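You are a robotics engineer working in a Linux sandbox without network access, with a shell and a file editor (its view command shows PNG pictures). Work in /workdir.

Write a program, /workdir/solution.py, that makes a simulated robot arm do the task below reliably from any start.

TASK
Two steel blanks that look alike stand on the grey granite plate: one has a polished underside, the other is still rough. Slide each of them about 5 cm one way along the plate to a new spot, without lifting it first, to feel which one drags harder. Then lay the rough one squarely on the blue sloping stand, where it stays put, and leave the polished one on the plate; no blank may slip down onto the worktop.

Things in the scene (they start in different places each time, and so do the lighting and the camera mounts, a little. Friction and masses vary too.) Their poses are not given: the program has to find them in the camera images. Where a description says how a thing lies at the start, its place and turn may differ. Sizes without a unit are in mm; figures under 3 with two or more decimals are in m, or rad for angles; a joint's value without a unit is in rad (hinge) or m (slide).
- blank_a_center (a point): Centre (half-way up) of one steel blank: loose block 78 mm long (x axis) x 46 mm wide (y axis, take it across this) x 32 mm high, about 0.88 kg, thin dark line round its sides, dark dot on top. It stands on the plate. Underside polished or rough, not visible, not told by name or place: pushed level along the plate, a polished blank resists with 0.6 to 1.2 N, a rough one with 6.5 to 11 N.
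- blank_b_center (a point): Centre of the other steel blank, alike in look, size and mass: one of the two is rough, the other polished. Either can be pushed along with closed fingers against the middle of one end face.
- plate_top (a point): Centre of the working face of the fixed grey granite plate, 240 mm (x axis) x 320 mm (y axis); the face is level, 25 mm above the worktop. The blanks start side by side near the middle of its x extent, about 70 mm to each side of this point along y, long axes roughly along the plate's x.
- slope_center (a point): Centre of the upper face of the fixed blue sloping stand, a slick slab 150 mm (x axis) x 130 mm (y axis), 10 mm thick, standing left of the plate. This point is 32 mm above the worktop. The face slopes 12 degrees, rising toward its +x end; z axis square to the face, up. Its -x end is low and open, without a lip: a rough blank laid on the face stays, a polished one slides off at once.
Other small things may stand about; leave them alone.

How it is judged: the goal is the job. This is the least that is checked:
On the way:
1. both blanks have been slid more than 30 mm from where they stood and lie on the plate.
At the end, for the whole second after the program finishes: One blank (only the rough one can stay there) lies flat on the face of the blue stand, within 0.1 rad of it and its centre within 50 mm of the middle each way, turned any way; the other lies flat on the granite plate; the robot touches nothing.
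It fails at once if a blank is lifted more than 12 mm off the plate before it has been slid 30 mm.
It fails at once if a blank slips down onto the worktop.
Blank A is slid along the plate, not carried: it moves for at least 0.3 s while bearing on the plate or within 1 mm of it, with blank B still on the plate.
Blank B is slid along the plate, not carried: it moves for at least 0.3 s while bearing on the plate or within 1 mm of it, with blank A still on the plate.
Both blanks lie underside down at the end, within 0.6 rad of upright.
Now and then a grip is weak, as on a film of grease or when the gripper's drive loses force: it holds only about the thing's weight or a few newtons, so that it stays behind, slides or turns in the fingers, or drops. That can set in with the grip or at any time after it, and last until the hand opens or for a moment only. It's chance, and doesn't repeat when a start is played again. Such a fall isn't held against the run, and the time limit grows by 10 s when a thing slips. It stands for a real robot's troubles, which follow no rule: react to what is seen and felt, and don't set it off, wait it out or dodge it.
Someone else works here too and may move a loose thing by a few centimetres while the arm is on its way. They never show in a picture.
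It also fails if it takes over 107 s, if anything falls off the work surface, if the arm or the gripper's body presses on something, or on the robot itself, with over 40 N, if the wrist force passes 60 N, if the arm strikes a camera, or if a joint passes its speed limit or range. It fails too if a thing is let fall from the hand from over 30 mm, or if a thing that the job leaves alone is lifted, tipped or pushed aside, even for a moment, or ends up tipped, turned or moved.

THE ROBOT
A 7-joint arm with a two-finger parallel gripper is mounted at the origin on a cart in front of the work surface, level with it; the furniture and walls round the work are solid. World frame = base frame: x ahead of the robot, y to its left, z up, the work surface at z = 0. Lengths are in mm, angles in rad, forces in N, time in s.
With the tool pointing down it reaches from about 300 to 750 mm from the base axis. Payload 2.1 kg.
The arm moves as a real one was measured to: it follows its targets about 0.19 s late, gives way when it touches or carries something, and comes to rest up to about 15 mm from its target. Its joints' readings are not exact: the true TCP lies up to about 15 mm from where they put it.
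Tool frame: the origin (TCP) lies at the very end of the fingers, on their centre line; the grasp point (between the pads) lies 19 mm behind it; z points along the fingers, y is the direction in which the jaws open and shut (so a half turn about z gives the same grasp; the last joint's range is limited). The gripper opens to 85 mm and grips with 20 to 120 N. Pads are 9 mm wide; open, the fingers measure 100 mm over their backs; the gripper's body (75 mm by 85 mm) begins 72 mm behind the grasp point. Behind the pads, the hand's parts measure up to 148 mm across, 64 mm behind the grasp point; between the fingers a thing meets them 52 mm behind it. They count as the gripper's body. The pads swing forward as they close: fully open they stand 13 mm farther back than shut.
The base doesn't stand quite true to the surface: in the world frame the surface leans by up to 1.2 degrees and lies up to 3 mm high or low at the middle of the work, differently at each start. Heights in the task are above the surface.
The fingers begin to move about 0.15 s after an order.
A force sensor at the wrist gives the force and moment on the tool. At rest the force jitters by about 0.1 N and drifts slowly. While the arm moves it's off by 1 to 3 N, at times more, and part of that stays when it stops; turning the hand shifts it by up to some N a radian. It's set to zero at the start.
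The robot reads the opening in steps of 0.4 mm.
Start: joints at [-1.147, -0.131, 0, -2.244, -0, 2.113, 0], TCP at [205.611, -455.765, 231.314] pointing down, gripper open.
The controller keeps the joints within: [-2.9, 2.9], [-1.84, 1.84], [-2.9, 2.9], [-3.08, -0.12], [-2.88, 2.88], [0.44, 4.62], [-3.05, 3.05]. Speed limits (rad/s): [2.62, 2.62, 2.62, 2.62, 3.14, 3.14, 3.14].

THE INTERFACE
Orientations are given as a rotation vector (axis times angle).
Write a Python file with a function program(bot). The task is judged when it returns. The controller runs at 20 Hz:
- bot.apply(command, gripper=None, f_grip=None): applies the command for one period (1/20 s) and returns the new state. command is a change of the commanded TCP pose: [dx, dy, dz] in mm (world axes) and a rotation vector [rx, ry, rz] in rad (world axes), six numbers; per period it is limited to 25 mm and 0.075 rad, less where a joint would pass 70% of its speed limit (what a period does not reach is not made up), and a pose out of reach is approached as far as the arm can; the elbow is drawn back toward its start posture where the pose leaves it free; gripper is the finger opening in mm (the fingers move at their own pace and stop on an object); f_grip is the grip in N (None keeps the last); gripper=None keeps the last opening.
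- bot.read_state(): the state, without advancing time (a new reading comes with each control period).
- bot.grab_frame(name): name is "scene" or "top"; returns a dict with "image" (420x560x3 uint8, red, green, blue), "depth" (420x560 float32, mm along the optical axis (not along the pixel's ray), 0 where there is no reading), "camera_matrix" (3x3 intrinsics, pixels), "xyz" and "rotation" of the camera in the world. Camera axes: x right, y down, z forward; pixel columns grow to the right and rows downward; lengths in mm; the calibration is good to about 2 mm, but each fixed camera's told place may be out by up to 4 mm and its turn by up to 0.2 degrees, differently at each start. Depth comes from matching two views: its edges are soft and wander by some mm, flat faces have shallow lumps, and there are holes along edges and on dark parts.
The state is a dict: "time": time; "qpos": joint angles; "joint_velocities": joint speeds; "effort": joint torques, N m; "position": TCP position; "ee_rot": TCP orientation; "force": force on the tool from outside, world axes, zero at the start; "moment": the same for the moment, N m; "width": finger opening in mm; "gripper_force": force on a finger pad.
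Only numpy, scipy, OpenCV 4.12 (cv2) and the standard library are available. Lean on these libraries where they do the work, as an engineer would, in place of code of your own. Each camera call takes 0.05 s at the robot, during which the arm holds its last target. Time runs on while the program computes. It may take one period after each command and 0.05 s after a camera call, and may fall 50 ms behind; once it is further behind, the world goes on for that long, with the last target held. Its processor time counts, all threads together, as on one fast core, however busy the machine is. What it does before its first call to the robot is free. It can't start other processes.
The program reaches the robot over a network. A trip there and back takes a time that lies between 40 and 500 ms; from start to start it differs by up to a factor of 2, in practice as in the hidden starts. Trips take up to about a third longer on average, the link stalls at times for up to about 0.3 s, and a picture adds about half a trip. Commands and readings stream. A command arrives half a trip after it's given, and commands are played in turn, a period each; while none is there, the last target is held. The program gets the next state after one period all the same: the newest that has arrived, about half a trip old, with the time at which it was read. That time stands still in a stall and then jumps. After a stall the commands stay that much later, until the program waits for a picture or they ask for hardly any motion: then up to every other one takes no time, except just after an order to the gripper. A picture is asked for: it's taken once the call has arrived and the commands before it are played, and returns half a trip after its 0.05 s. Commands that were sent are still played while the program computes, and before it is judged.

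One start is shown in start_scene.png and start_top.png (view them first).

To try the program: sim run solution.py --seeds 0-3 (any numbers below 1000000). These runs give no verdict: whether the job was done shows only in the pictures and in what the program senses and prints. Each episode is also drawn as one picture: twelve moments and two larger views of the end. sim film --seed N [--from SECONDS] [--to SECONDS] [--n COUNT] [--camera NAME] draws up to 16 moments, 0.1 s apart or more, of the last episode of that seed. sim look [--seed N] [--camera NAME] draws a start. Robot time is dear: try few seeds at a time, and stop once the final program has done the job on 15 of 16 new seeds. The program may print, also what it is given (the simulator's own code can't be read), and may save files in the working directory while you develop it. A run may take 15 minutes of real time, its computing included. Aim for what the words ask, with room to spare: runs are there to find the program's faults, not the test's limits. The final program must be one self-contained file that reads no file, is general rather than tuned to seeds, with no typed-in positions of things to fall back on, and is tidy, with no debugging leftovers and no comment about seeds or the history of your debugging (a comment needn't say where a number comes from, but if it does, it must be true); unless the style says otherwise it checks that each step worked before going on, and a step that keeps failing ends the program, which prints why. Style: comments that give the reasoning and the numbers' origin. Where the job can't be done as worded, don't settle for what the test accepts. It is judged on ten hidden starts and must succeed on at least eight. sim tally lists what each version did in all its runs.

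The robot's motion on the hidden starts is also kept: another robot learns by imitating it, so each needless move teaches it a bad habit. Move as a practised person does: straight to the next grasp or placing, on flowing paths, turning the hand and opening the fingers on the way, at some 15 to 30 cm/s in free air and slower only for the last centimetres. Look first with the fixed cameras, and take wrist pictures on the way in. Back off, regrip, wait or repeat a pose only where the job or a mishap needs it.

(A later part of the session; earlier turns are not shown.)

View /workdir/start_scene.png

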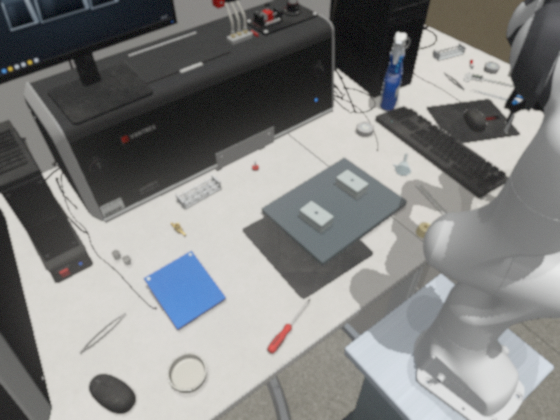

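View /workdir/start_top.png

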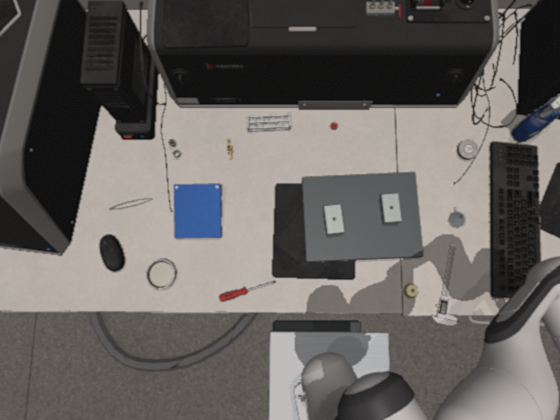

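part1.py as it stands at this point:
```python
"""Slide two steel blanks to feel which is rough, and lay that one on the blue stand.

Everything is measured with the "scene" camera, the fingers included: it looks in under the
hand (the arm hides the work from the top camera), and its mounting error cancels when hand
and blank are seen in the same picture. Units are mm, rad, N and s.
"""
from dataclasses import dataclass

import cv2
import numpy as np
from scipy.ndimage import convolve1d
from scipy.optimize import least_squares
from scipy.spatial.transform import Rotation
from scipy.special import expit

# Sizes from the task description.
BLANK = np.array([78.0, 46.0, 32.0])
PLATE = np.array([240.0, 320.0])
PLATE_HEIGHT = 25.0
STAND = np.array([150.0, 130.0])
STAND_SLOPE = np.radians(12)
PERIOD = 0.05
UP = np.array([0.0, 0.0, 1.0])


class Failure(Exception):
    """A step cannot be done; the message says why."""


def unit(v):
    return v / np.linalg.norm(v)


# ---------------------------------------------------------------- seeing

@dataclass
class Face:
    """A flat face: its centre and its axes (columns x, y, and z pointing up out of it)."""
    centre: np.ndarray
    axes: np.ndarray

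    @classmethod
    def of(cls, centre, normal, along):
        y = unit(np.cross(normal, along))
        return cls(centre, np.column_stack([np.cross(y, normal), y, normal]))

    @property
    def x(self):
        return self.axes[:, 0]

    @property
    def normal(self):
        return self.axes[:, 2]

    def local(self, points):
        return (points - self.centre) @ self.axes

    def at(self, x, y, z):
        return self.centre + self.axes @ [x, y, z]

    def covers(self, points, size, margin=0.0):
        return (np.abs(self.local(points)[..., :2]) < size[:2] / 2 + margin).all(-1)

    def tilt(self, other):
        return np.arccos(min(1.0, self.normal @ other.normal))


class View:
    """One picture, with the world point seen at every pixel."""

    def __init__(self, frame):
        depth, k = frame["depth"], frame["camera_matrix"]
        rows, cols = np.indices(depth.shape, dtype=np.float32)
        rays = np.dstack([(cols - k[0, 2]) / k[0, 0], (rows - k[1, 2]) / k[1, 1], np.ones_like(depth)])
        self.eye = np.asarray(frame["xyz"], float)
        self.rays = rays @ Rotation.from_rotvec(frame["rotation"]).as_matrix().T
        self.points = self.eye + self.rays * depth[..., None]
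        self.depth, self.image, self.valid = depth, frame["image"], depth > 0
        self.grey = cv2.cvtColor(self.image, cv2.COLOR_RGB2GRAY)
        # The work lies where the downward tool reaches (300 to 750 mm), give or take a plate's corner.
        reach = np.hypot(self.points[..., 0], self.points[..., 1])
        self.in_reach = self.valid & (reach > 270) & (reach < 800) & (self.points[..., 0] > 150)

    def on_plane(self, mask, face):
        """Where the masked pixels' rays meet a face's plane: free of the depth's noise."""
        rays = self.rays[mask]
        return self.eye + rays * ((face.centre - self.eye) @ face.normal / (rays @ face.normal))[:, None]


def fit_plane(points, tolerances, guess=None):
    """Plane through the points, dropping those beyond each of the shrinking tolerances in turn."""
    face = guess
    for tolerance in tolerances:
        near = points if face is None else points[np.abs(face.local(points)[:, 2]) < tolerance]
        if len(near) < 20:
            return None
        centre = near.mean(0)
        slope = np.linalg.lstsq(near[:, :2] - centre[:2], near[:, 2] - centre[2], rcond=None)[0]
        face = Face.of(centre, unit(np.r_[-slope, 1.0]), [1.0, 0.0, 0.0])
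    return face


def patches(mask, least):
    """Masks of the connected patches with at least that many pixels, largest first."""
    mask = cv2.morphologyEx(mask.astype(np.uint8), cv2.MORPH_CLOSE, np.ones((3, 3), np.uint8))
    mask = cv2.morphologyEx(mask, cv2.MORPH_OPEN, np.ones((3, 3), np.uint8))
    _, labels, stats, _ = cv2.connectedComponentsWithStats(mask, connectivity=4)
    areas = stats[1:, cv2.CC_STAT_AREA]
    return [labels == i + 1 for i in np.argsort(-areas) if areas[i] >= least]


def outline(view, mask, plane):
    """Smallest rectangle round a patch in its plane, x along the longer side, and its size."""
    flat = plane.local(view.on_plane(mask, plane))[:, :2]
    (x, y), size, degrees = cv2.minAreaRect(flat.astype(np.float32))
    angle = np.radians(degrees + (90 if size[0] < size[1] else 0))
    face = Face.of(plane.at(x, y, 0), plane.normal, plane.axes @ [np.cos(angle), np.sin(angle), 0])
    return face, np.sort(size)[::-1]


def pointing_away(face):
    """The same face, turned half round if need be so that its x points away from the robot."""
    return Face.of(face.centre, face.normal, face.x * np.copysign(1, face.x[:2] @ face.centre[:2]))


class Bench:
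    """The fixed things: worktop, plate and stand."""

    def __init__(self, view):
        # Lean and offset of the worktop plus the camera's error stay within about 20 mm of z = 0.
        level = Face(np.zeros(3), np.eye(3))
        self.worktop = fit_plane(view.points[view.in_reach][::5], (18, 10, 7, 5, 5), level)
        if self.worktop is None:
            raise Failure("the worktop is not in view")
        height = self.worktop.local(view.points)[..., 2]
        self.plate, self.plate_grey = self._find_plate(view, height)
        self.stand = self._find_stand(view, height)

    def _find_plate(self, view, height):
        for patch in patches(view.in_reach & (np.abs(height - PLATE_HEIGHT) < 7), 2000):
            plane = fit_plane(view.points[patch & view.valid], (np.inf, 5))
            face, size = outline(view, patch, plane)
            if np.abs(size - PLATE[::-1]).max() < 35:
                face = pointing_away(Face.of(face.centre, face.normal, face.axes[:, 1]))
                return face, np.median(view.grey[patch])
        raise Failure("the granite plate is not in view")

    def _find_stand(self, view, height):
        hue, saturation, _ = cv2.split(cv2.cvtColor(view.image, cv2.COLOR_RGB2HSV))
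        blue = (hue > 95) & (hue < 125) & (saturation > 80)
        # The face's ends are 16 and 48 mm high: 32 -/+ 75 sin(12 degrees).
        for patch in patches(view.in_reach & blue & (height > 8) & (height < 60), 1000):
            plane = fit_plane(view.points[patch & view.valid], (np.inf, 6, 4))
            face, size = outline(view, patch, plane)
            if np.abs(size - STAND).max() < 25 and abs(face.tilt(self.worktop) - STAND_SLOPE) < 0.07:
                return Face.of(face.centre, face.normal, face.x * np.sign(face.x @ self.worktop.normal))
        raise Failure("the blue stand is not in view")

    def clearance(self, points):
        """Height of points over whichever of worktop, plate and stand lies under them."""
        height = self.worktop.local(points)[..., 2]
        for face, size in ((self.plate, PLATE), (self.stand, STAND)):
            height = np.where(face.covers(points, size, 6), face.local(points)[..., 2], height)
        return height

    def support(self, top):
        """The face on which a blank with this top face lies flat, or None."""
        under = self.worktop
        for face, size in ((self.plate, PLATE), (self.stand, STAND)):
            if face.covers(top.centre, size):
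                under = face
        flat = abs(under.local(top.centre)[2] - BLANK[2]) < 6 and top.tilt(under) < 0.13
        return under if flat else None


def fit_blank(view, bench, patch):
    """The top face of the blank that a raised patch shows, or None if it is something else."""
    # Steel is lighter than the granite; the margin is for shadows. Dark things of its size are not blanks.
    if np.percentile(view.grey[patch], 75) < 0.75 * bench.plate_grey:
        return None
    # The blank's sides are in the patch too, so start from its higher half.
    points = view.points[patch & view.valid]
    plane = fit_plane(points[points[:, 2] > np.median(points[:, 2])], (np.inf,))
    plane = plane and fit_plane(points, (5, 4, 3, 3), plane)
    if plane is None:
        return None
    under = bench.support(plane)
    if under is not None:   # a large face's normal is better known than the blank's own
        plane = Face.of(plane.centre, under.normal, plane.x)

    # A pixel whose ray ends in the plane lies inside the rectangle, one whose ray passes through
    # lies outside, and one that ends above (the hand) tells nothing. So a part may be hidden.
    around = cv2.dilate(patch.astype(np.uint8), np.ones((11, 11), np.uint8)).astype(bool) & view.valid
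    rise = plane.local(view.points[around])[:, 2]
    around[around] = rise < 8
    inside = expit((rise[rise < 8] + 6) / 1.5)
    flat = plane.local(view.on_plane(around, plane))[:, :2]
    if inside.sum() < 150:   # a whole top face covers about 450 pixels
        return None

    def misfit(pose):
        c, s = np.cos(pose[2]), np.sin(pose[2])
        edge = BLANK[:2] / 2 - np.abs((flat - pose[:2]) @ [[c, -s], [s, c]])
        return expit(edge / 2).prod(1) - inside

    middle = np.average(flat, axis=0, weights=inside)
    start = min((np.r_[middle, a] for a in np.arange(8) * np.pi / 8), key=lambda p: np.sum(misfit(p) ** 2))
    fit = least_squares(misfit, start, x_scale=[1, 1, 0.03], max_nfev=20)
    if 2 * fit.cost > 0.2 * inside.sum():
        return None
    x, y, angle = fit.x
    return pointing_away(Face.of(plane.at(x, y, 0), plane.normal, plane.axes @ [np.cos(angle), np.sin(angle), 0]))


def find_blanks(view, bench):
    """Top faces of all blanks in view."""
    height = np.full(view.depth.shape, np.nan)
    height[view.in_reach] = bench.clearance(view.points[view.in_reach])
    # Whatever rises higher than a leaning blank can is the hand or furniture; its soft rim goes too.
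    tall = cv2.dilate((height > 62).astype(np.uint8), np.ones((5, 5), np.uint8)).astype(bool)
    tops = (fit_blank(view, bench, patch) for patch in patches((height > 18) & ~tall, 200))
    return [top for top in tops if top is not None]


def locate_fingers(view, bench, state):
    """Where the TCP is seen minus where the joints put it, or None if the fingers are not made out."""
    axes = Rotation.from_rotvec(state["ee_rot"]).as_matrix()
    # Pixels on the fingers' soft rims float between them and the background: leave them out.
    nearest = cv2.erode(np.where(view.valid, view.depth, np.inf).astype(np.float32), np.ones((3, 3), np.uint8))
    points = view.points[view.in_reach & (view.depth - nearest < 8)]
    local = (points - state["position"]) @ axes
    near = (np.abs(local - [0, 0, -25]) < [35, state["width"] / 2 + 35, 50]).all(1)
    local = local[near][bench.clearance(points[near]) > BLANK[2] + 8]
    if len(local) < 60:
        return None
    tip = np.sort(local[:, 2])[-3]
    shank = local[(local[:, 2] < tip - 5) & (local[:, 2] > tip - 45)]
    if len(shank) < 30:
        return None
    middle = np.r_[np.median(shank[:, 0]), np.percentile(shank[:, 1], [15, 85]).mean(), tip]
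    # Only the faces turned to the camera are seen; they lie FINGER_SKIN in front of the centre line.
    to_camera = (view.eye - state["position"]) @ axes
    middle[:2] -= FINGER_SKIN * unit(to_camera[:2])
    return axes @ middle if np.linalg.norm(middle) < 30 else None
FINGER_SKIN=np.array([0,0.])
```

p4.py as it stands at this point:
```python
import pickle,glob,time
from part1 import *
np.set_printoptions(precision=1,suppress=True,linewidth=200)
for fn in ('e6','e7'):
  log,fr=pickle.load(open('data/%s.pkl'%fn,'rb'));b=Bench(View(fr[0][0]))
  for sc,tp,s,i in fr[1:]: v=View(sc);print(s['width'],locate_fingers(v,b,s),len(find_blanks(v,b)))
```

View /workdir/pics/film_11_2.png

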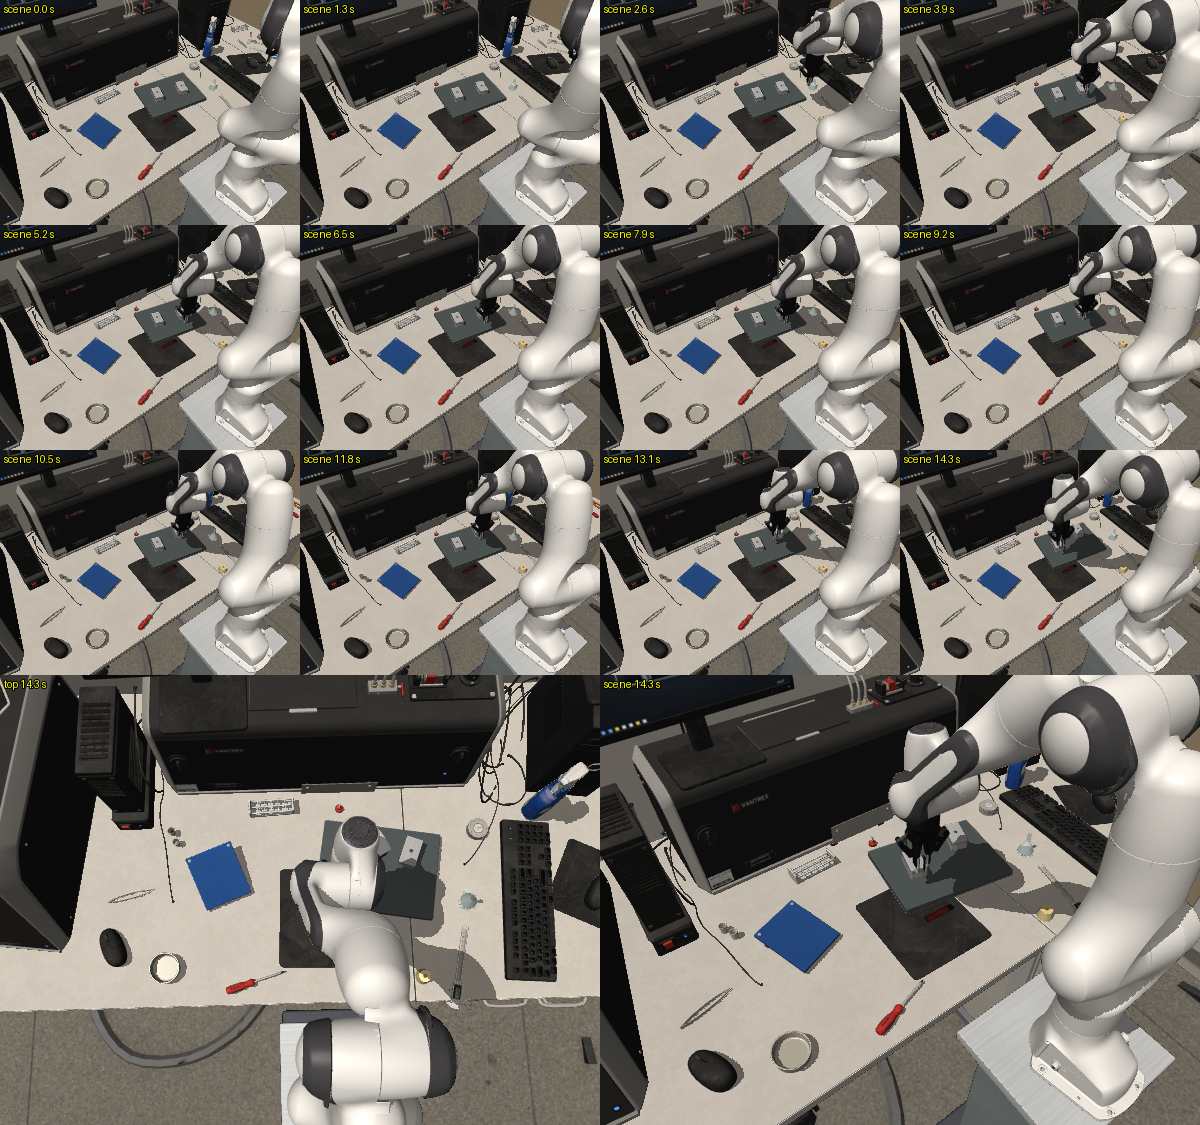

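```bash
cd /workdir; cat > p6.py <<'E'
import pickle,glob,time,sys
from part1 import *
def proj(f,p):
    q=(np.array(p)-f['xyz'])@Rotation.from_rotvec(f['rotation']).as_matrix();q=q@f['camera_matrix'].T;return q[...,:2]/q[...,2:]
rows=[]
for fn,off in (('data/f5327.pkl',[-3,13,1]),('data/f5526.pkl',[-11,12,1])):
  log,fr=pickle.load(open(fn,'rb'));b=Bench(View(fr[0][0]))
  r1=[];r2=[]
  for f,s,i in fr[1:4]+fr[5:6]:
    v=View(f);u,w=proj(f,s['position']+off);a,c=int(u)-25,int(w)-32;sl=np.s_[c:c+50,a:a+50]
    z=cv2.applyColorMap(np.clip(b.plate.local(v.points)[...,2]*1.7+20,0,255).astype(np.uint8),cv2.COLORMAP_TURBO);z[~v.valid]=0
    for im,rr in ((f['image'][...,::-1],r1),(z,r2)):
        im=cv2.resize(im[sl],None,fx=8,fy=8,interpolation=cv2.INTER_NEAREST)
        cv2.circle(im,(int((u-a+.5)*8),int((w-c+.5)*8)),3,(0,0,255),-1);rr.append(im)
  rows+=[np.hstack(r1),np.hstack(r2)]
cv2.imwrite('t.png',np.vstack(rows))
E
python3 p6.py
```

View /workdir/t.png

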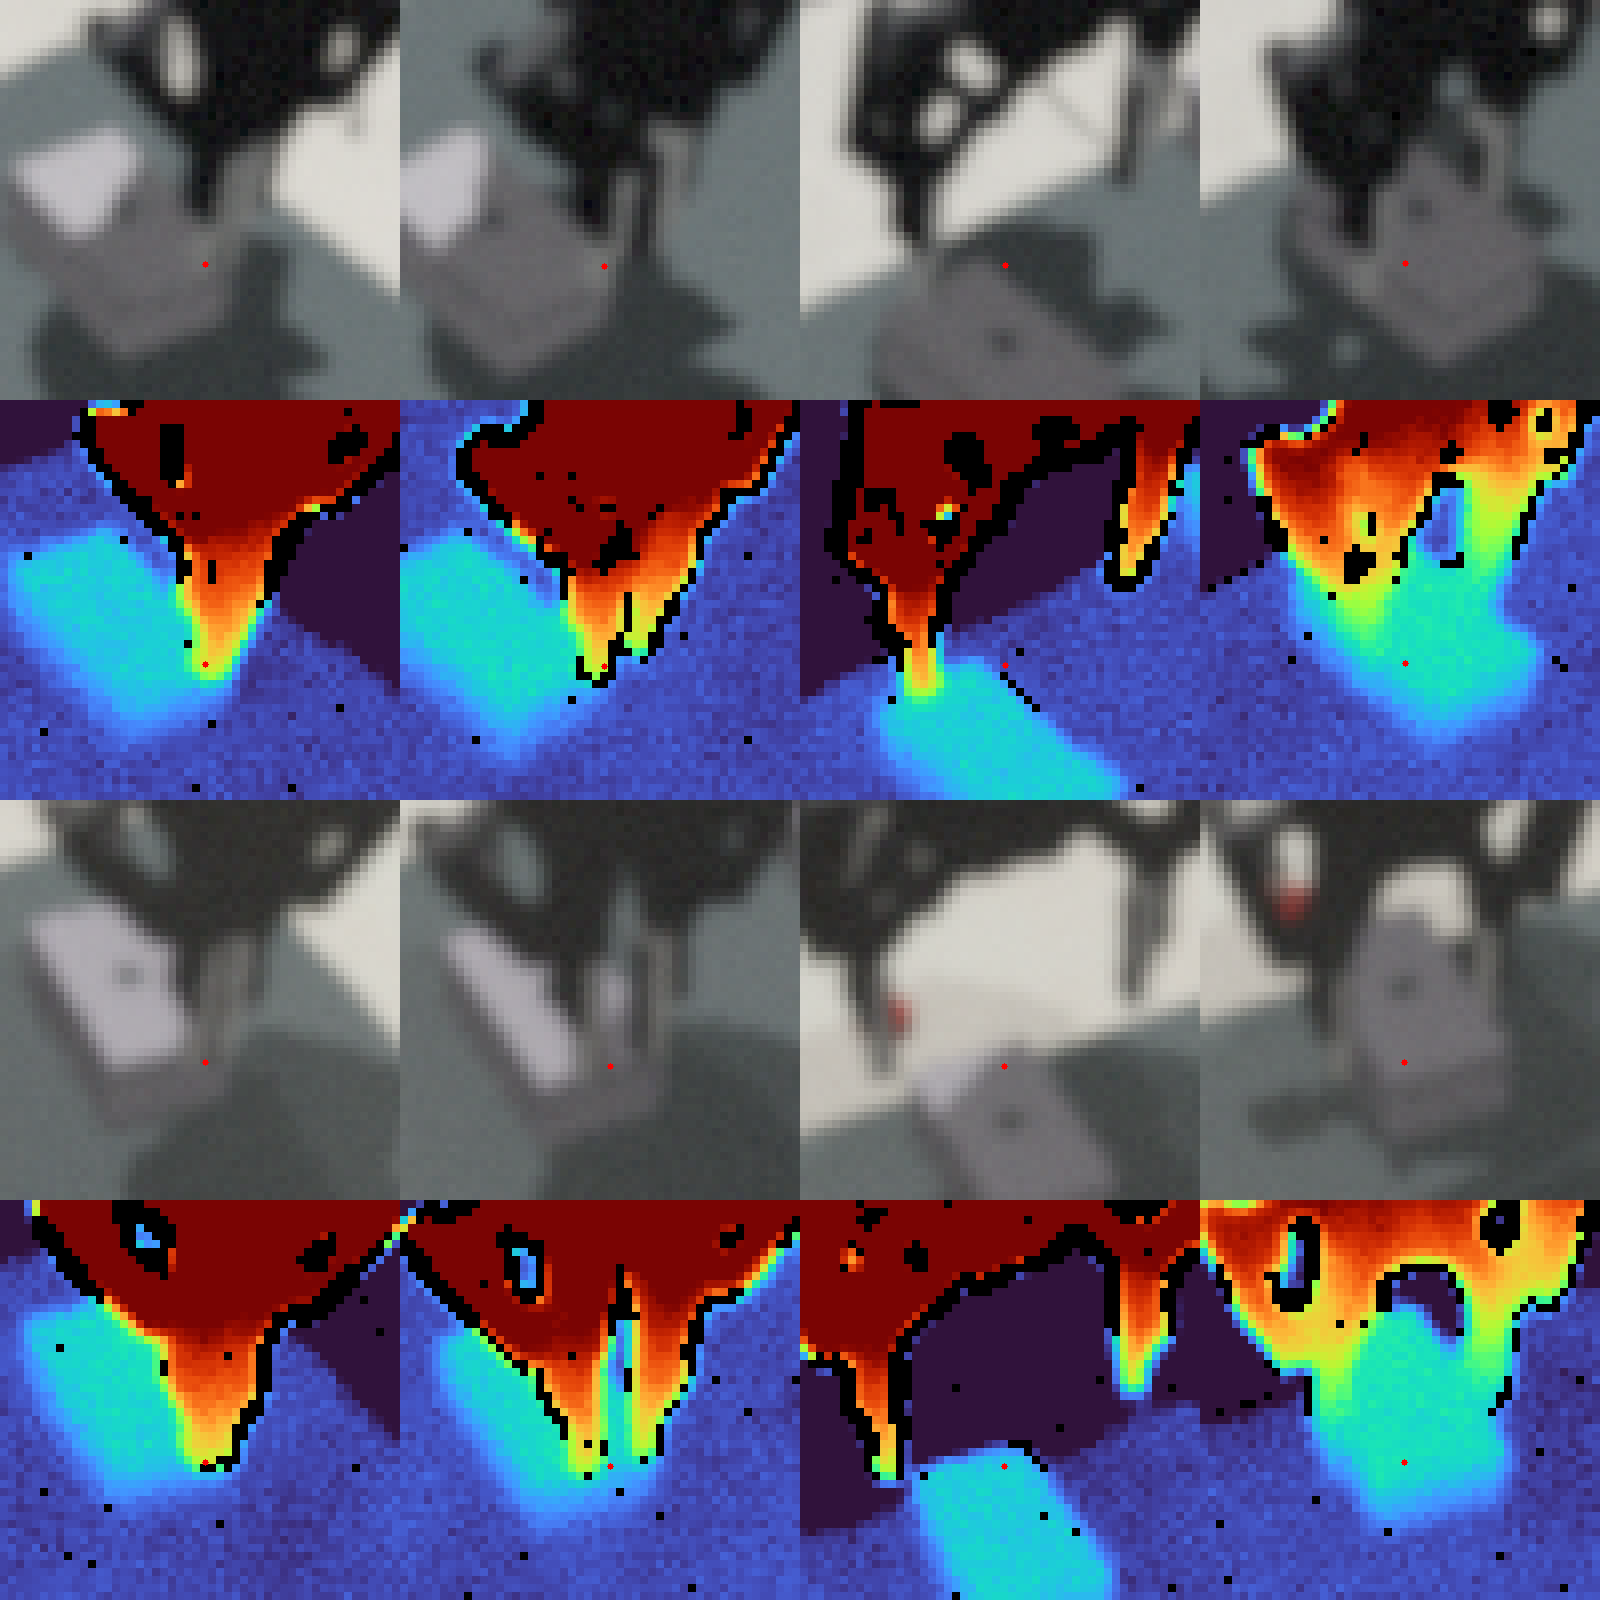

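```bash
cd /workdir; python3 - <<'E'
s=open('part1.py').read()
s=s[:s.index('def locate_fingers')]
s=s.replace('''        self.grey = cv2.cvtColor(self.image, cv2.COLOR_RGB2GRAY)
''','')
s=s.replace('self.plate, self.plate_grey =','self.plate =')
s=s.replace('''                face = pointing_away(Face.of(face.centre, face.normal, face.axes[:, 1]))
                return face, np.median(view.grey[patch])
''','''                return pointing_away(Face.of(face.centre, face.normal, face.axes[:, 1]))
''')
s=s.replace('''    # Steel is lighter than the granite; the margin is for shadows. Dark things of its size are not blanks.
    if np.percentile(view.grey[patch], 75) < 0.75 * bench.plate_grey:
        return None
''','')
s=s.replace('''        height = self.worktop.local(view.points)[..., 2]
        self.plate =''','''        self.first_view = view
        height = self.worktop.local(view.points)[..., 2]
        self.plate =''')
s=s.replace('''    tops = (fit_blank(view, bench, patch) for patch in patches((height > 18) & ~tall, 200))
''','''    # Off the plate, only what was not there at the start can be a blank.
    raised = (height > 18) & ~tall
    raised[raised] = (bench.plate.covers(view.points[raised], PLATE, 10)
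                      | (view.depth[raised] < bench.first_view.depth[raised] - 12))
    tops = (fit_blank(view, bench, patch) for patch in patches(raised, 200))
''')
s+='''def locate_fingers(view, bench, state):
    """Where the shut fingers' tip is seen minus where the joints put it, or None if it is not made out."""
    tcp = state["position"]
    up = -Rotation.from_rotvec(state["ee_rot"]).as_matrix()[:, 2]
    hand = Face.of(tcp, up, view.eye - tcp)   # x toward the camera, y across its view, z up the fingers
    mask = view.in_reach & (np.abs(hand.local(view.points) - [0, 0, 25]) < [45, 45, 50]).all(-1)
    mask[mask] = bench.clearance(view.points[mask]) > BLANK[2] + 8
    mask = next(iter(patches(mask, 60)), None)
    if mask is None:
        return None
    mask &= view.valid
    seen = hand.local(view.points[mask])

    # Depth gives the distance only: on the rims it floats between finger and background. Tip and
    # centre line come from the silhouette, cast onto an upright screen at that distance.
    tip = 0.0
    for _ in range(3):
        shank = (seen[:, 2] > tip + 10) & (seen[:, 2] < tip + 45)
        if shank.sum() < 30:
            return None
        front = np.percentile(seen[shank, 0], 65)
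        cast = hand.local(view.on_plane(mask, Face.of(hand.at(front, 0, 0), hand.x, up)))
        tip = np.sort(cast[:, 2])[1]
    across = cast[(cast[:, 2] < tip + 35), 1].mean()
    offset = hand.axes @ (np.array([front, across, tip]) - FINGER_SKIN)
    return offset if np.linalg.norm(offset) < 30 else None
FINGER_SKIN=np.zeros(3)
'''
open('part1.py','w').write(s)
E
cat > p4.py <<'E'
import pickle,glob,time
from part1 import *
np.set_printoptions(precision=1,suppress=True,linewidth=200)
for fn in ('e6','e7','f5327','f5526'):
  log,fr=pickle.load(open('data/%s.pkl'%fn,'rb'));b=Bench(View(fr[0][0]))
  for x in fr[1:3]:
    sc,s=x[0],x[-2];v=View(sc);t=time.process_time();print(fn,s['width'],locate_fingers(v,b,s),len(find_blanks(v,b)),time.process_time()-t)
  if fn[0]=='e':
    for x in fr[1:]:
      for f in x[:2]:
        v=View(f);s=x[2];T=(v.points[v.valid]-s['position'])@Rotation.from_rotvec(s['ee_rot']).as_matrix()
        T=T[(abs(T[:,1])<100)&(T[:,0]<170)&(T[:,0]>0)]
        print([int(np.sort(np.r_[0,0,0,0,0,T[(-T[:,2]>h)&(-T[:,2]<h+40),0]])[-5]) for h in range(60,400,40)])
E
python3 p4.py
```

```text
e6 0.0 [-7.  13.2 -0.5] 2 0.03778528599999986
e6 0.0 [-6.9 14.4  1.1] 2 0.036339877000000076
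[29, 17, 4, 0, 69, 0, 38, 38, 0]
[103, 0, 60, 34, 59, 41, 37, 29, 0]
[27, 13, 97, 119, 68, 47, 54, 44, 0]
[40, 0, 0, 11, 15, 21, 37, 32, 0]
[26, 28, 0, 0, 0, 37, 41, 40, 0]
[83, 102, 30, 65, 57, 56, 39, 33, 0]
[13, 20, 2, 0, 0, 23, 56, 36, 0]
[61, 63, 62, 70, 61, 17, 36, 31, 0]
[16, 17, 0, 0, 107, 51, 43, 34, 0]
[16, 0, 0, 51, 34, 27, 35, 34, 0]
[26, 21, 22, 17, 19, 40, 49, 41, 0]
[0, 0, 54, 69, 57, 23, 40, 30, 0]
e7 0.0 [-16.4  14.1   4.3] 2 0.14357291400000016
e7 0.0 [-15.9  13.6   0.2] 2 0.06640842499999966
[54, 27, 6, 23, 0, 30, 56, 30, 0]
[99, 94, 89, 60, 59, 58, 43, 37, 0]
[12, 2, 0, 0, 0, 0, 27, 28, 0]
[0, 0, 0, 0, 12, 12, 45, 38, 0]
[18, 12, 5, 0, 0, 32, 23, 32, 0]
[11, 0, 0, 50, 54, 0, 43, 37, 0]
[14, 3, 0, 0, 0, 40, 22, 43, 0]
[53, 21, 0, 64, 48, 48, 38, 35, 0]
[33, 21, 0, 73, 127, 108, 54, 33, 0]
[132, 120, 66, 96, 65, 49, 51, 35, 0]
[25, 15, 0, 24, 16, 31, 10, 30, 0]
[0, 0, 0, 79, 68, 27, 28, 37, 0]
f5327 0.0 [-7.5 17.4  1.9] 2 0.12654804099999994
f5327 14.184 [-5.7 16.9  4.5] 1 0.10315240999999986
f5526 0.0 [-12.3  16.2   3.2] 2 0.03695527399999987
f5526 14.184 [-6.9  9.7 -4.7] 0 0.02540955200000017
```

```bash
cd /workdir; python3 - <<'E'
s=open('part1.py').read()
s=s.replace("FINGER_SKIN=np.zeros(3)\n","")
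s=s.replace('''    offset = hand.axes @ (np.array([front, across, tip]) - FINGER_SKIN)
''','''    # The faces turned to the camera lie half a pad's width in front of the centre line.
    offset = hand.axes @ [front - PAD_WIDTH / 2, across, tip]
''')
s=s.replace('''PERIOD = 0.05
UP = np.array([0.0, 0.0, 1.0])
''','''PAD_WIDTH = 9.0
WEIGHT = 0.88 * 9.81
SLIDE = 50.0
PERIOD = 0.05

# Measured on the robot.
GIVE = 2.2           # mm/N: the arm sank some 20 mm under a blank's weight
TIP_LEVER = 0.26     # m: wrist moment per newton of push at the fingertips

FAST, CARRY, NEAR, PUSH, TOUCH = 260.0, 220.0, 110.0, 50.0, 35.0   # mm/s
TURN_RATE = 0.9      # rad/s
GRIP = 80.0          # N: some ten times the weight
OPEN = 76.0          # 15 mm of room on each side of a blank
HOVER = 30.0         # fingertips over a blank's top: clear even with the 15 mm error unmeasured
PUSH_DEPTH = 19.0    # fingertips under a blank's top: low enough not to tip it, 13 mm off the plate
GRIP_DEPTH = 25.0    # the pads cover the blank's middle, the tips stay 7 mm off its support
RUN_UP = 15.0        # gap between finger and end face before a push
TRIES = 4

UP = np.array([0.0, 0.0, 1.0])
DOWN = Rotation.from_rotvec([np.pi, 0.0, 0.0])
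''')
s=s.replace("from dataclasses import","from collections import deque\nfrom dataclasses import").replace("from scipy.ndimage import convolve1d\n","")
open('part1.py','w').write(s)
E
cat > part2.py <<'E'


# ---------------------------------------------------------------- moving

class Arm:
    """Streams straight legs through a smoothing filter, so that one flows into the next.

    A pose is six numbers: the TCP as the joints put it, and the hand's turn from pointing down.
    """

    SMOOTHING = np.hanning(10)[1:-1] / np.hanning(10).sum()   # 0.4 s to reach speed or round a corner

    def __init__(self, bot):
        self.bot = bot
        self.state = bot.read_state()
        self.opening = None
        self.offset = np.zeros(3)   # seen TCP minus read TCP
        turn = (Rotation.from_rotvec(self.state["ee_rot"]) * DOWN.inv()).as_rotvec()
        self.sent = np.r_[self.state["position"], turn]
        self.halt()

    @property
    def tip(self):
        """Where the fingertips are, as the camera would see them."""
        return self.state["position"] + self.offset

    @property
    def goal(self):
        """Where the fingertips have last been sent."""
        return self.recent[-1][:3] + self.offset

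    def halt(self):
        """Drop what is left of the path."""
        self.recent = deque([self.sent] * len(self.SMOOTHING), maxlen=len(self.SMOOTHING))

    def step(self, pose):
        self.recent.append(pose)
        smooth = self.SMOOTHING @ np.array(self.recent)
        turn = Rotation.from_rotvec(smooth[3:]) * Rotation.from_rotvec(self.sent[3:]).inv()
        command = np.r_[smooth[:3] - self.sent[:3], turn.as_rotvec()]
        self.state = self.bot.apply(command, gripper=self.opening, f_grip=GRIP)
        self.sent = smooth

    def follow(self, poses, until):
        for pose in poses:
            self.step(pose)
            if until is not None and until():
                self.halt()
                return True
        return False

    def go(self, point, speed, square_to=None, until=None):
        """Send the fingertips to a point, turning the hand square to a face on the way.

        Stops early, and then returns True, once until() holds.
        """
        start = self.recent[-1]
        turn = start[3:] if square_to is None else Rotation.from_matrix(square_to.axes).as_rotvec()
        end = np.r_[point - self.offset, turn]
        seconds = max(np.linalg.norm(end[:3] - start[:3]) / speed, np.linalg.norm(end[3:] - start[3:]) / TURN_RATE)
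        return self.follow(np.linspace(start, end, max(1, round(seconds / PERIOD)) + 1)[1:], until)

    def hold(self, seconds=0.4, until=None):
        """Keep the goal; by default just long enough for the filter to play out."""
        return self.follow([self.recent[-1]] * round(seconds / PERIOD), until)

    def look(self):
        self.hold()
        view = View(self.bot.grab_frame("scene"))
        self.state = self.bot.read_state()
        return view


# ---------------------------------------------------------------- the job

@dataclass
class Blank:
    name: str
    top: Face              # as last seen, or where a push should have left it
    origins: list          # where it stood at the start and before its last slide
    drag: float = None     # N, from that slide

    def slid(self):
        # 30 mm are asked; the rest is for the camera's error.
        far = all(np.linalg.norm(self.top.centre - origin) > 36 for origin in self.origins)
        return self.drag is not None and far


class Job:
    def __init__(self, bot):
        view = View(bot.grab_frame("scene"))
        self.arm = Arm(bot)
        self.bench = Bench(view)
        tops = [top for top in find_blanks(view, self.bench) if self.bench.support(top) is self.bench.plate]
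        if len(tops) != 2:
            raise Failure(f"{len(tops)} blanks seen on the plate instead of two")
        tops.sort(key=lambda top: top.centre[1])   # the hand comes from the right
        self.blanks = [Blank(name, top, [top.centre]) for name, top in zip(("right", "left"), tops)]
        self.offsets = []

    def run(self):
        rough = self.feel_both()
        for _ in range(TRIES):
            placed = self.pick(rough) and self.carry(rough) and self.set_down()
            self.let_go()
            self.find(rough)
            if placed and self.lies_on_stand(rough):
                break
            print("the rough blank is not squarely on the stand: taking it again")
            self.hover_over(rough)
        else:
            raise Failure("the rough blank could not be laid on the stand")
        polished = self.other(rough)
        if self.bench.support(polished.top) is not self.bench.plate:
            raise Failure("the polished blank no longer lies flat on the plate")
        print(f"done: the {rough.name} blank is the rough one and lies on the stand")

    # ------------------------------------------------------------ keeping track

    def other(self, blank):
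        return self.blanks[blank is self.blanks[0]]

    def observe(self, blank):
        """Take a picture and update both blanks from it; True if this one was seen."""
        view = self.arm.look()
        if self.arm.state["width"] < 2:
            offset = locate_fingers(view, self.bench, self.arm.state)
            if offset is not None:
                self.offsets.append(offset)
                self.arm.offset = np.mean(self.offsets, axis=0)
        tops = find_blanks(view, self.bench)
        # The other blank can at most have been nudged; this one may have fallen anywhere.
        for each, reach in ((self.other(blank), 60), (blank, np.inf)):
            distances = [np.linalg.norm(top.centre - each.top.centre) for top in tops]
            seen = bool(tops) and min(distances) < reach
            if seen:
                each.top = tops.pop(np.argmin(distances))
        return seen

    def find(self, blank, fingers_too=False):
        """Look for a blank; if the hand hides it, move up and away from the camera and look again."""
        for _ in range(TRIES):
            if self.observe(blank) and (self.offsets or not fingers_too):
                return
            away = unit((self.arm.goal - self.bench.first_view.eye) * [0, 1, 0])
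            self.arm.go(self.arm.goal + 60 * away + 25 * UP, FAST)
        raise Failure(f"the {blank.name} blank cannot be seen lying flat" if self.offsets
                      else "the fingers cannot be made out in the picture")

    def descend(self, over, depth, face):
        """Bring the fingertips down from above a point of a blank's top plane; False if they land on something."""
        arm = self.arm
        arm.go(over + 12 * face.normal, NEAR, face)
        rest = arm.state["force"][2]
        # 5 N is beyond the sensor's error in motion.
        return not arm.go(over - depth * face.normal, NEAR * 0.6, until=lambda: arm.state["force"][2] > rest + 5)

    # ------------------------------------------------------------ sliding

    def feel_both(self):
        """Slide both blanks and return the rough one, with the open hand hovering over it."""
        for _ in range(TRIES):
            for blank in self.blanks:
                if not blank.slid():
                    self.slide(blank)
            if any(blank.drag is None for blank in self.blanks):
                continue
            # The two are compared, so the sensors' scale does not matter.
            polished, rough = sorted(self.blanks, key=lambda blank: blank.drag)
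            if rough.drag < max(1.6 * polished.drag, polished.drag + 0.8):
                print("the blanks felt alike: sliding them again")
                polished.drag = rough.drag = None
                continue
            self.hover_over(rough)
            if polished.slid() and rough.slid():
                return rough
            print("a blank has not moved far enough: sliding it again")
        raise Failure("the blanks could not be slid and told apart")

    def plan_push(self, blank):
        """Direction and length: 50 mm away from the robot, unless a nudge has left no room for that."""
        top = blank.top
        for length in SLIDE + np.arange(0, 40, 10):
            for sense in (1, -1):
                end = top.at(sense * length, 0, 0)
                if (self.bench.plate.covers(end, PLATE, -32)
                        and np.linalg.norm(end - blank.origins[0]) > 43
                        and np.linalg.norm(end - self.other(blank).top.centre) > 70):
                    return sense, length
        raise Failure(f"there is no room to slide the {blank.name} blank")

    def slide(self, blank):
        """Push a blank by the middle of an end face with shut fingers, and note its drag."""
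        arm = self.arm
        touch = (BLANK[0] + PAD_WIDTH) / 2
        blank.drag = None

        # Look from just right of the push line, where the hand does not hide the blank. The hand
        # comes in high, as there are other things on the worktop, and sinks on the way.
        sense, _ = self.plan_push(blank)
        arm.opening = 0.0
        arm.go(blank.top.at(-sense * (touch + RUN_UP), -45, HOVER), FAST, blank.top)
        self.find(blank, fingers_too=True)

        top = blank.top
        sense, length = self.plan_push(blank)
        ahead = sense * top.x
        blank.origins[1:] = [top.centre]
        start = top.centre - (touch + RUN_UP) * ahead
        samples = []

        def feel():
            """Note the push by three sensors; True if the fingers are stuck."""
            state = arm.state
            push = [-state["force"] @ ahead,
                    state["moment"] @ np.cross(top.normal, ahead) / TIP_LEVER,
                    2 * state["gripper_force"]]
            samples.append([(arm.tip - start) @ ahead - RUN_UP, top.local(arm.tip)[2], *push])
            return np.linalg.norm(state["force"]) > 20   # the roughest blank takes 11 N

        stuck = not self.descend(start, PUSH_DEPTH, top)
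        start = start - PUSH_DEPTH * top.normal
        stuck = stuck or arm.go(start + (RUN_UP + length) * ahead, PUSH, until=feel)
        # The arm gives way under the push: go on by as much. The readings trail the commands.
        lag = 0.0 if stuck else np.clip(0.7 * GIVE * (samples[-1][3] - samples[0][3]), 1, 18)
        stuck = stuck or arm.go(arm.goal + lag * ahead, PUSH, until=feel) or arm.hold(0.3, until=feel)

        # Unload the fingers before they rise, or they would drag the blank's end up with them.
        arm.go(arm.goal - (lag + 10) * ahead + 4 * top.normal, NEAR, until=lambda: feel() and False)
        arm.go(arm.goal + (HOVER - 8 - top.local(arm.goal)[2]) * top.normal - 5 * ahead, NEAR * 1.5)
        if stuck:
            print(f"the fingers were stopped at the {blank.name} blank")
            return
        blank.top = Face(top.centre + length * ahead, top.axes)
        blank.drag = self.drag_of(np.array(samples), length)
        print(f"{blank.name} blank: " + ("no drag felt" if blank.drag is None else f"drags {blank.drag:.1f} N"))

    @staticmethod
    def drag_of(samples, length):
        """Push while sliding less that just before contact, or None if nothing was pushed."""
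        travel, pushes = samples[:, 0], samples[:, 2:]
        before, sliding = pushes[travel < -8], pushes[(travel > 8) & (travel < length - 8)]
        if len(before) < 2 or len(sliding) < 3:
            return None
        # The middle one of the three sensors counts, so that no single one can mislead.
        drag = np.median(np.median(sliding, axis=0) - np.median(before, axis=0))
        return drag if drag > 0.25 else None   # a polished blank takes at least 0.6 N

    # ------------------------------------------------------------ carrying

    def hover_over(self, blank):
        """Go over a blank, opening on the way, and see whether it is still there."""
        arm = self.arm
        arm.opening = OPEN
        over = blank.top.at(0, 0, HOVER)
        if np.linalg.norm((over - arm.goal)[:2]) > 80 or not self.bench.plate.covers(over, PLATE):
            over[2] = max(over[2], self.bench.plate.local(over)[2] * 0 + self.bench.plate.centre[2] + BLANK[2] + 20)
        arm.go(over, FAST, blank.top)
        self.find(blank)

    def holding(self):
        # The pads give some 3 mm under the grip.
        return abs(self.arm.state["width"] - (BLANK[1] - 2)) < 6

    def pick(self, blank):
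        """Grip a blank across its middle; False if the fingers have not got it."""
        arm, top = self.arm, blank.top
        if not self.descend(top.centre, GRIP_DEPTH, top):
            return False
        arm.hold()
        arm.opening = 0.0
        arm.hold(2.0, until=lambda: arm.state["gripper_force"] > GRIP / 2 or arm.state["width"] < 30)
        self.depth = -top.local(arm.tip)[2]
        return self.holding() and self.depth > 12

    def carry(self, blank):
        """Lift the blank and bring it over the stand, tilted like the stand; False if it is lost."""
        arm, stand = self.arm, self.bench.stand
        under_tips = BLANK[2] - self.depth
        sag = GIVE * WEIGHT * UP
        start = arm.goal
        over = stand.at(0, 0, under_tips + 25)

        # Carry low, so that a blank which slips falls flat, but 25 mm clear of all that is on the way.
        height = self.highest_between(start, over, blank) + 25 + under_tips

        def lost():
            if not self.holding():
                blank.top = Face(arm.tip, blank.top.axes)
            return not self.holding()

        lift = np.r_[start[:2], max(height, start[2] + 20)]
        near = np.r_[over[:2] + 50 * unit((start - over)[:2] + 1e-6), lift[2]]
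        if (arm.go(lift + sag, NEAR * 1.3, until=lost)
                or arm.go(near + sag, CARRY, pointing_away(stand), until=lost)
                or arm.go(over + sag, NEAR * 1.2, pointing_away(stand), until=lost)):
            print("the blank has slipped from the fingers")
            return False
        blank.top = Face(stand.at(0, 0, BLANK[2]), stand.axes)
        return True

    def highest_between(self, start, end, carried):
        """Height of the highest thing that a blank carried from start to end passes over."""
        view = self.bench.first_view
        points = view.points[view.in_reach][::3]
        points = points[~self.bench.plate.covers(points, PLATE, 5)]
        other = self.other(carried).top
        corners = [other.at(x, y, 0) for x in (-39, 0, 39) for y in (-23, 23)]
        points = np.vstack([points, corners])
        way = (end - start)[:2]
        along = np.clip((points[:, :2] - start[:2]) @ way / (way @ way + 1e-6), 0, 1)
        aside = np.linalg.norm(points[:, :2] - start[:2] - along[:, None] * way, axis=1)
        return points[aside < 65, 2].max()   # half the blank's diagonal, and 20 mm for the path's error

    def set_down(self):
        """Lower the blank until the stand bears its weight; False if it is not felt to."""
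        arm, stand = self.arm, self.bench.stand
        seat = stand.at(0, 0, BLANK[2] - self.depth)

        def borne():
            # The sensor was zeroed with the hand empty. The readings trail, so the rest of the weight follows.
            return arm.state["force"][2] > -0.35 * WEIGHT or not self.holding()

        # The blank touches while the goal is still higher by the arm's sag; at the seat it is unloaded.
        if not (arm.go(seat + 22 * UP, NEAR * 0.6, until=borne) or arm.go(seat - 3 * UP, TOUCH, until=borne)
                or arm.hold(0.8, until=borne)):
            if not arm.go(seat - 25 * UP, TOUCH / 2, until=borne):
                raise Failure("the stand was not felt under the blank")
        return True

    def let_go(self):
        """Open the hand and draw it up clear of the blank, upright again."""
        arm = self.arm
        arm.opening = OPEN
        arm.hold(0.45)   # the fingers start 0.15 s after the order and are clear 0.2 s later
        hand = Rotation.from_rotvec(arm.sent[3:]).as_matrix()
        arm.go(arm.goal + 35 * hand[:, 2], NEAR)
        arm.go(arm.goal + 35 * UP, NEAR * 1.5, Face.of(arm.goal, UP, hand[:, 0]))

    def lies_on_stand(self, blank):
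        stand = self.bench.stand
        # 50 mm each way are allowed; within 30 the blank lies wholly on the face.
        return self.bench.support(blank.top) is stand and np.abs(stand.local(blank.top.centre)[:2]).max() < 30


def program(bot):
    try:
        Job(bot).run()
    except Failure as failure:
        print(f"stopped: {failure}")
E
cat > devtail.py <<'E'


import pickle
_program=program
class Spy:
    def __init__(s,b): s.b=b;s.log=[];s.fr=[];s.cmd=np.array(b.read_state()['position'])
    def apply(s,c,gripper=None,f_grip=None):
        import sys
        f=sys._getframe();names=[]
        while f: names.append(f.f_code.co_name);f=f.f_back
        tag=[n for n in names if n not in('apply','step','follow','go','hold','look','observe')][0]
        gripper,f_grip=s.hook(tag,gripper,f_grip)
        st=s.b.apply(c,gripper=gripper,f_grip=f_grip);s.cmd=s.cmd+c[:3];s.log.append((s.cmd,gripper,st,tag));return st
    def hook(s,tag,g,f): return g,f
    def read_state(s): return s.b.read_state()
    def grab_frame(s,n):
        f=s.b.grab_frame(n);s.fr.append((f,s.b.read_state(),len(s.log)));return f
def program(bot):
    sp=Spy(bot)
    try: _program(sp)
    finally:
        n='data/r%d.pkl'%int(sp.fr[0][0]['xyz'][1]*100);print(n);pickle.dump((sp.log,sp.fr),open(n,'wb'))
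E
cat part1.py part2.py > solution.py; cat solution.py devtail.py > dev.py; sim run dev.py --seeds 0-3
```

```text
seed 0: ran (20.59 s, 0.17 s of it while the program computed)
  peaks (forces smoothed over 0.04 s; joint_speed as a share of its limit): {'wrist_N': 9.88, 'joint_speed': 0.39}
  printed:
    right blank: drags 1.0 N
    left blank: drags 3.2 N
    done: the left blank is the rough one and lies on the stand
    data/r51855.pkl
seed 1: ran (19.26 s, 0.23 s of it while the program computed)
  peaks (forces smoothed over 0.04 s; joint_speed as a share of its limit): {'wrist_N': 9.61, 'joint_speed': 0.42}
  printed:
    right blank: drags 0.9 N
    left blank: drags 2.8 N
    done: the left blank is the rough one and lies on the stand
    data/r54739.pkl
seed 2: ran (27.71 s, 0.19 s of it while the program computed)
  peaks (forces smoothed over 0.04 s; joint_speed as a share of its limit): {'wrist_N': 10.14, 'joint_speed': 0.44}
  printed:
    right blank: drags 1.0 N
    left blank: drags 2.8 N
    the blank has slipped from the fingers
    the rough blank is not squarely on the stand: taking it again
    done: the left blank is the rough one and lies on the stand
    data/r51407.pkl
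seed 3: ran (27.26 s, 0.19 s of it while the program computed)
  peaks (forces smoothed over 0.04 s; joint_speed as a share of its limit): {'wrist_N': 11.37, 'joint_speed': 0.34}
  printed:
    right blank: drags 0.8 N
    left blank: drags 3.3 N
    the blank has slipped from the fingers
    the rough blank is not squarely on the stand: taking it again
    done: the left blank is the rough one and lies on the stand
    data/r53270.pkl
seed 0 drawn, picture: /workdir/pics/film_15_0.png
seed 1 drawn, picture: /workdir/pics/film_15_1.png
seed 2 drawn, picture: /workdir/pics/film_15_2.png
seed 3 drawn, picture: /workdir/pics/film_15_3.png
4 run
```

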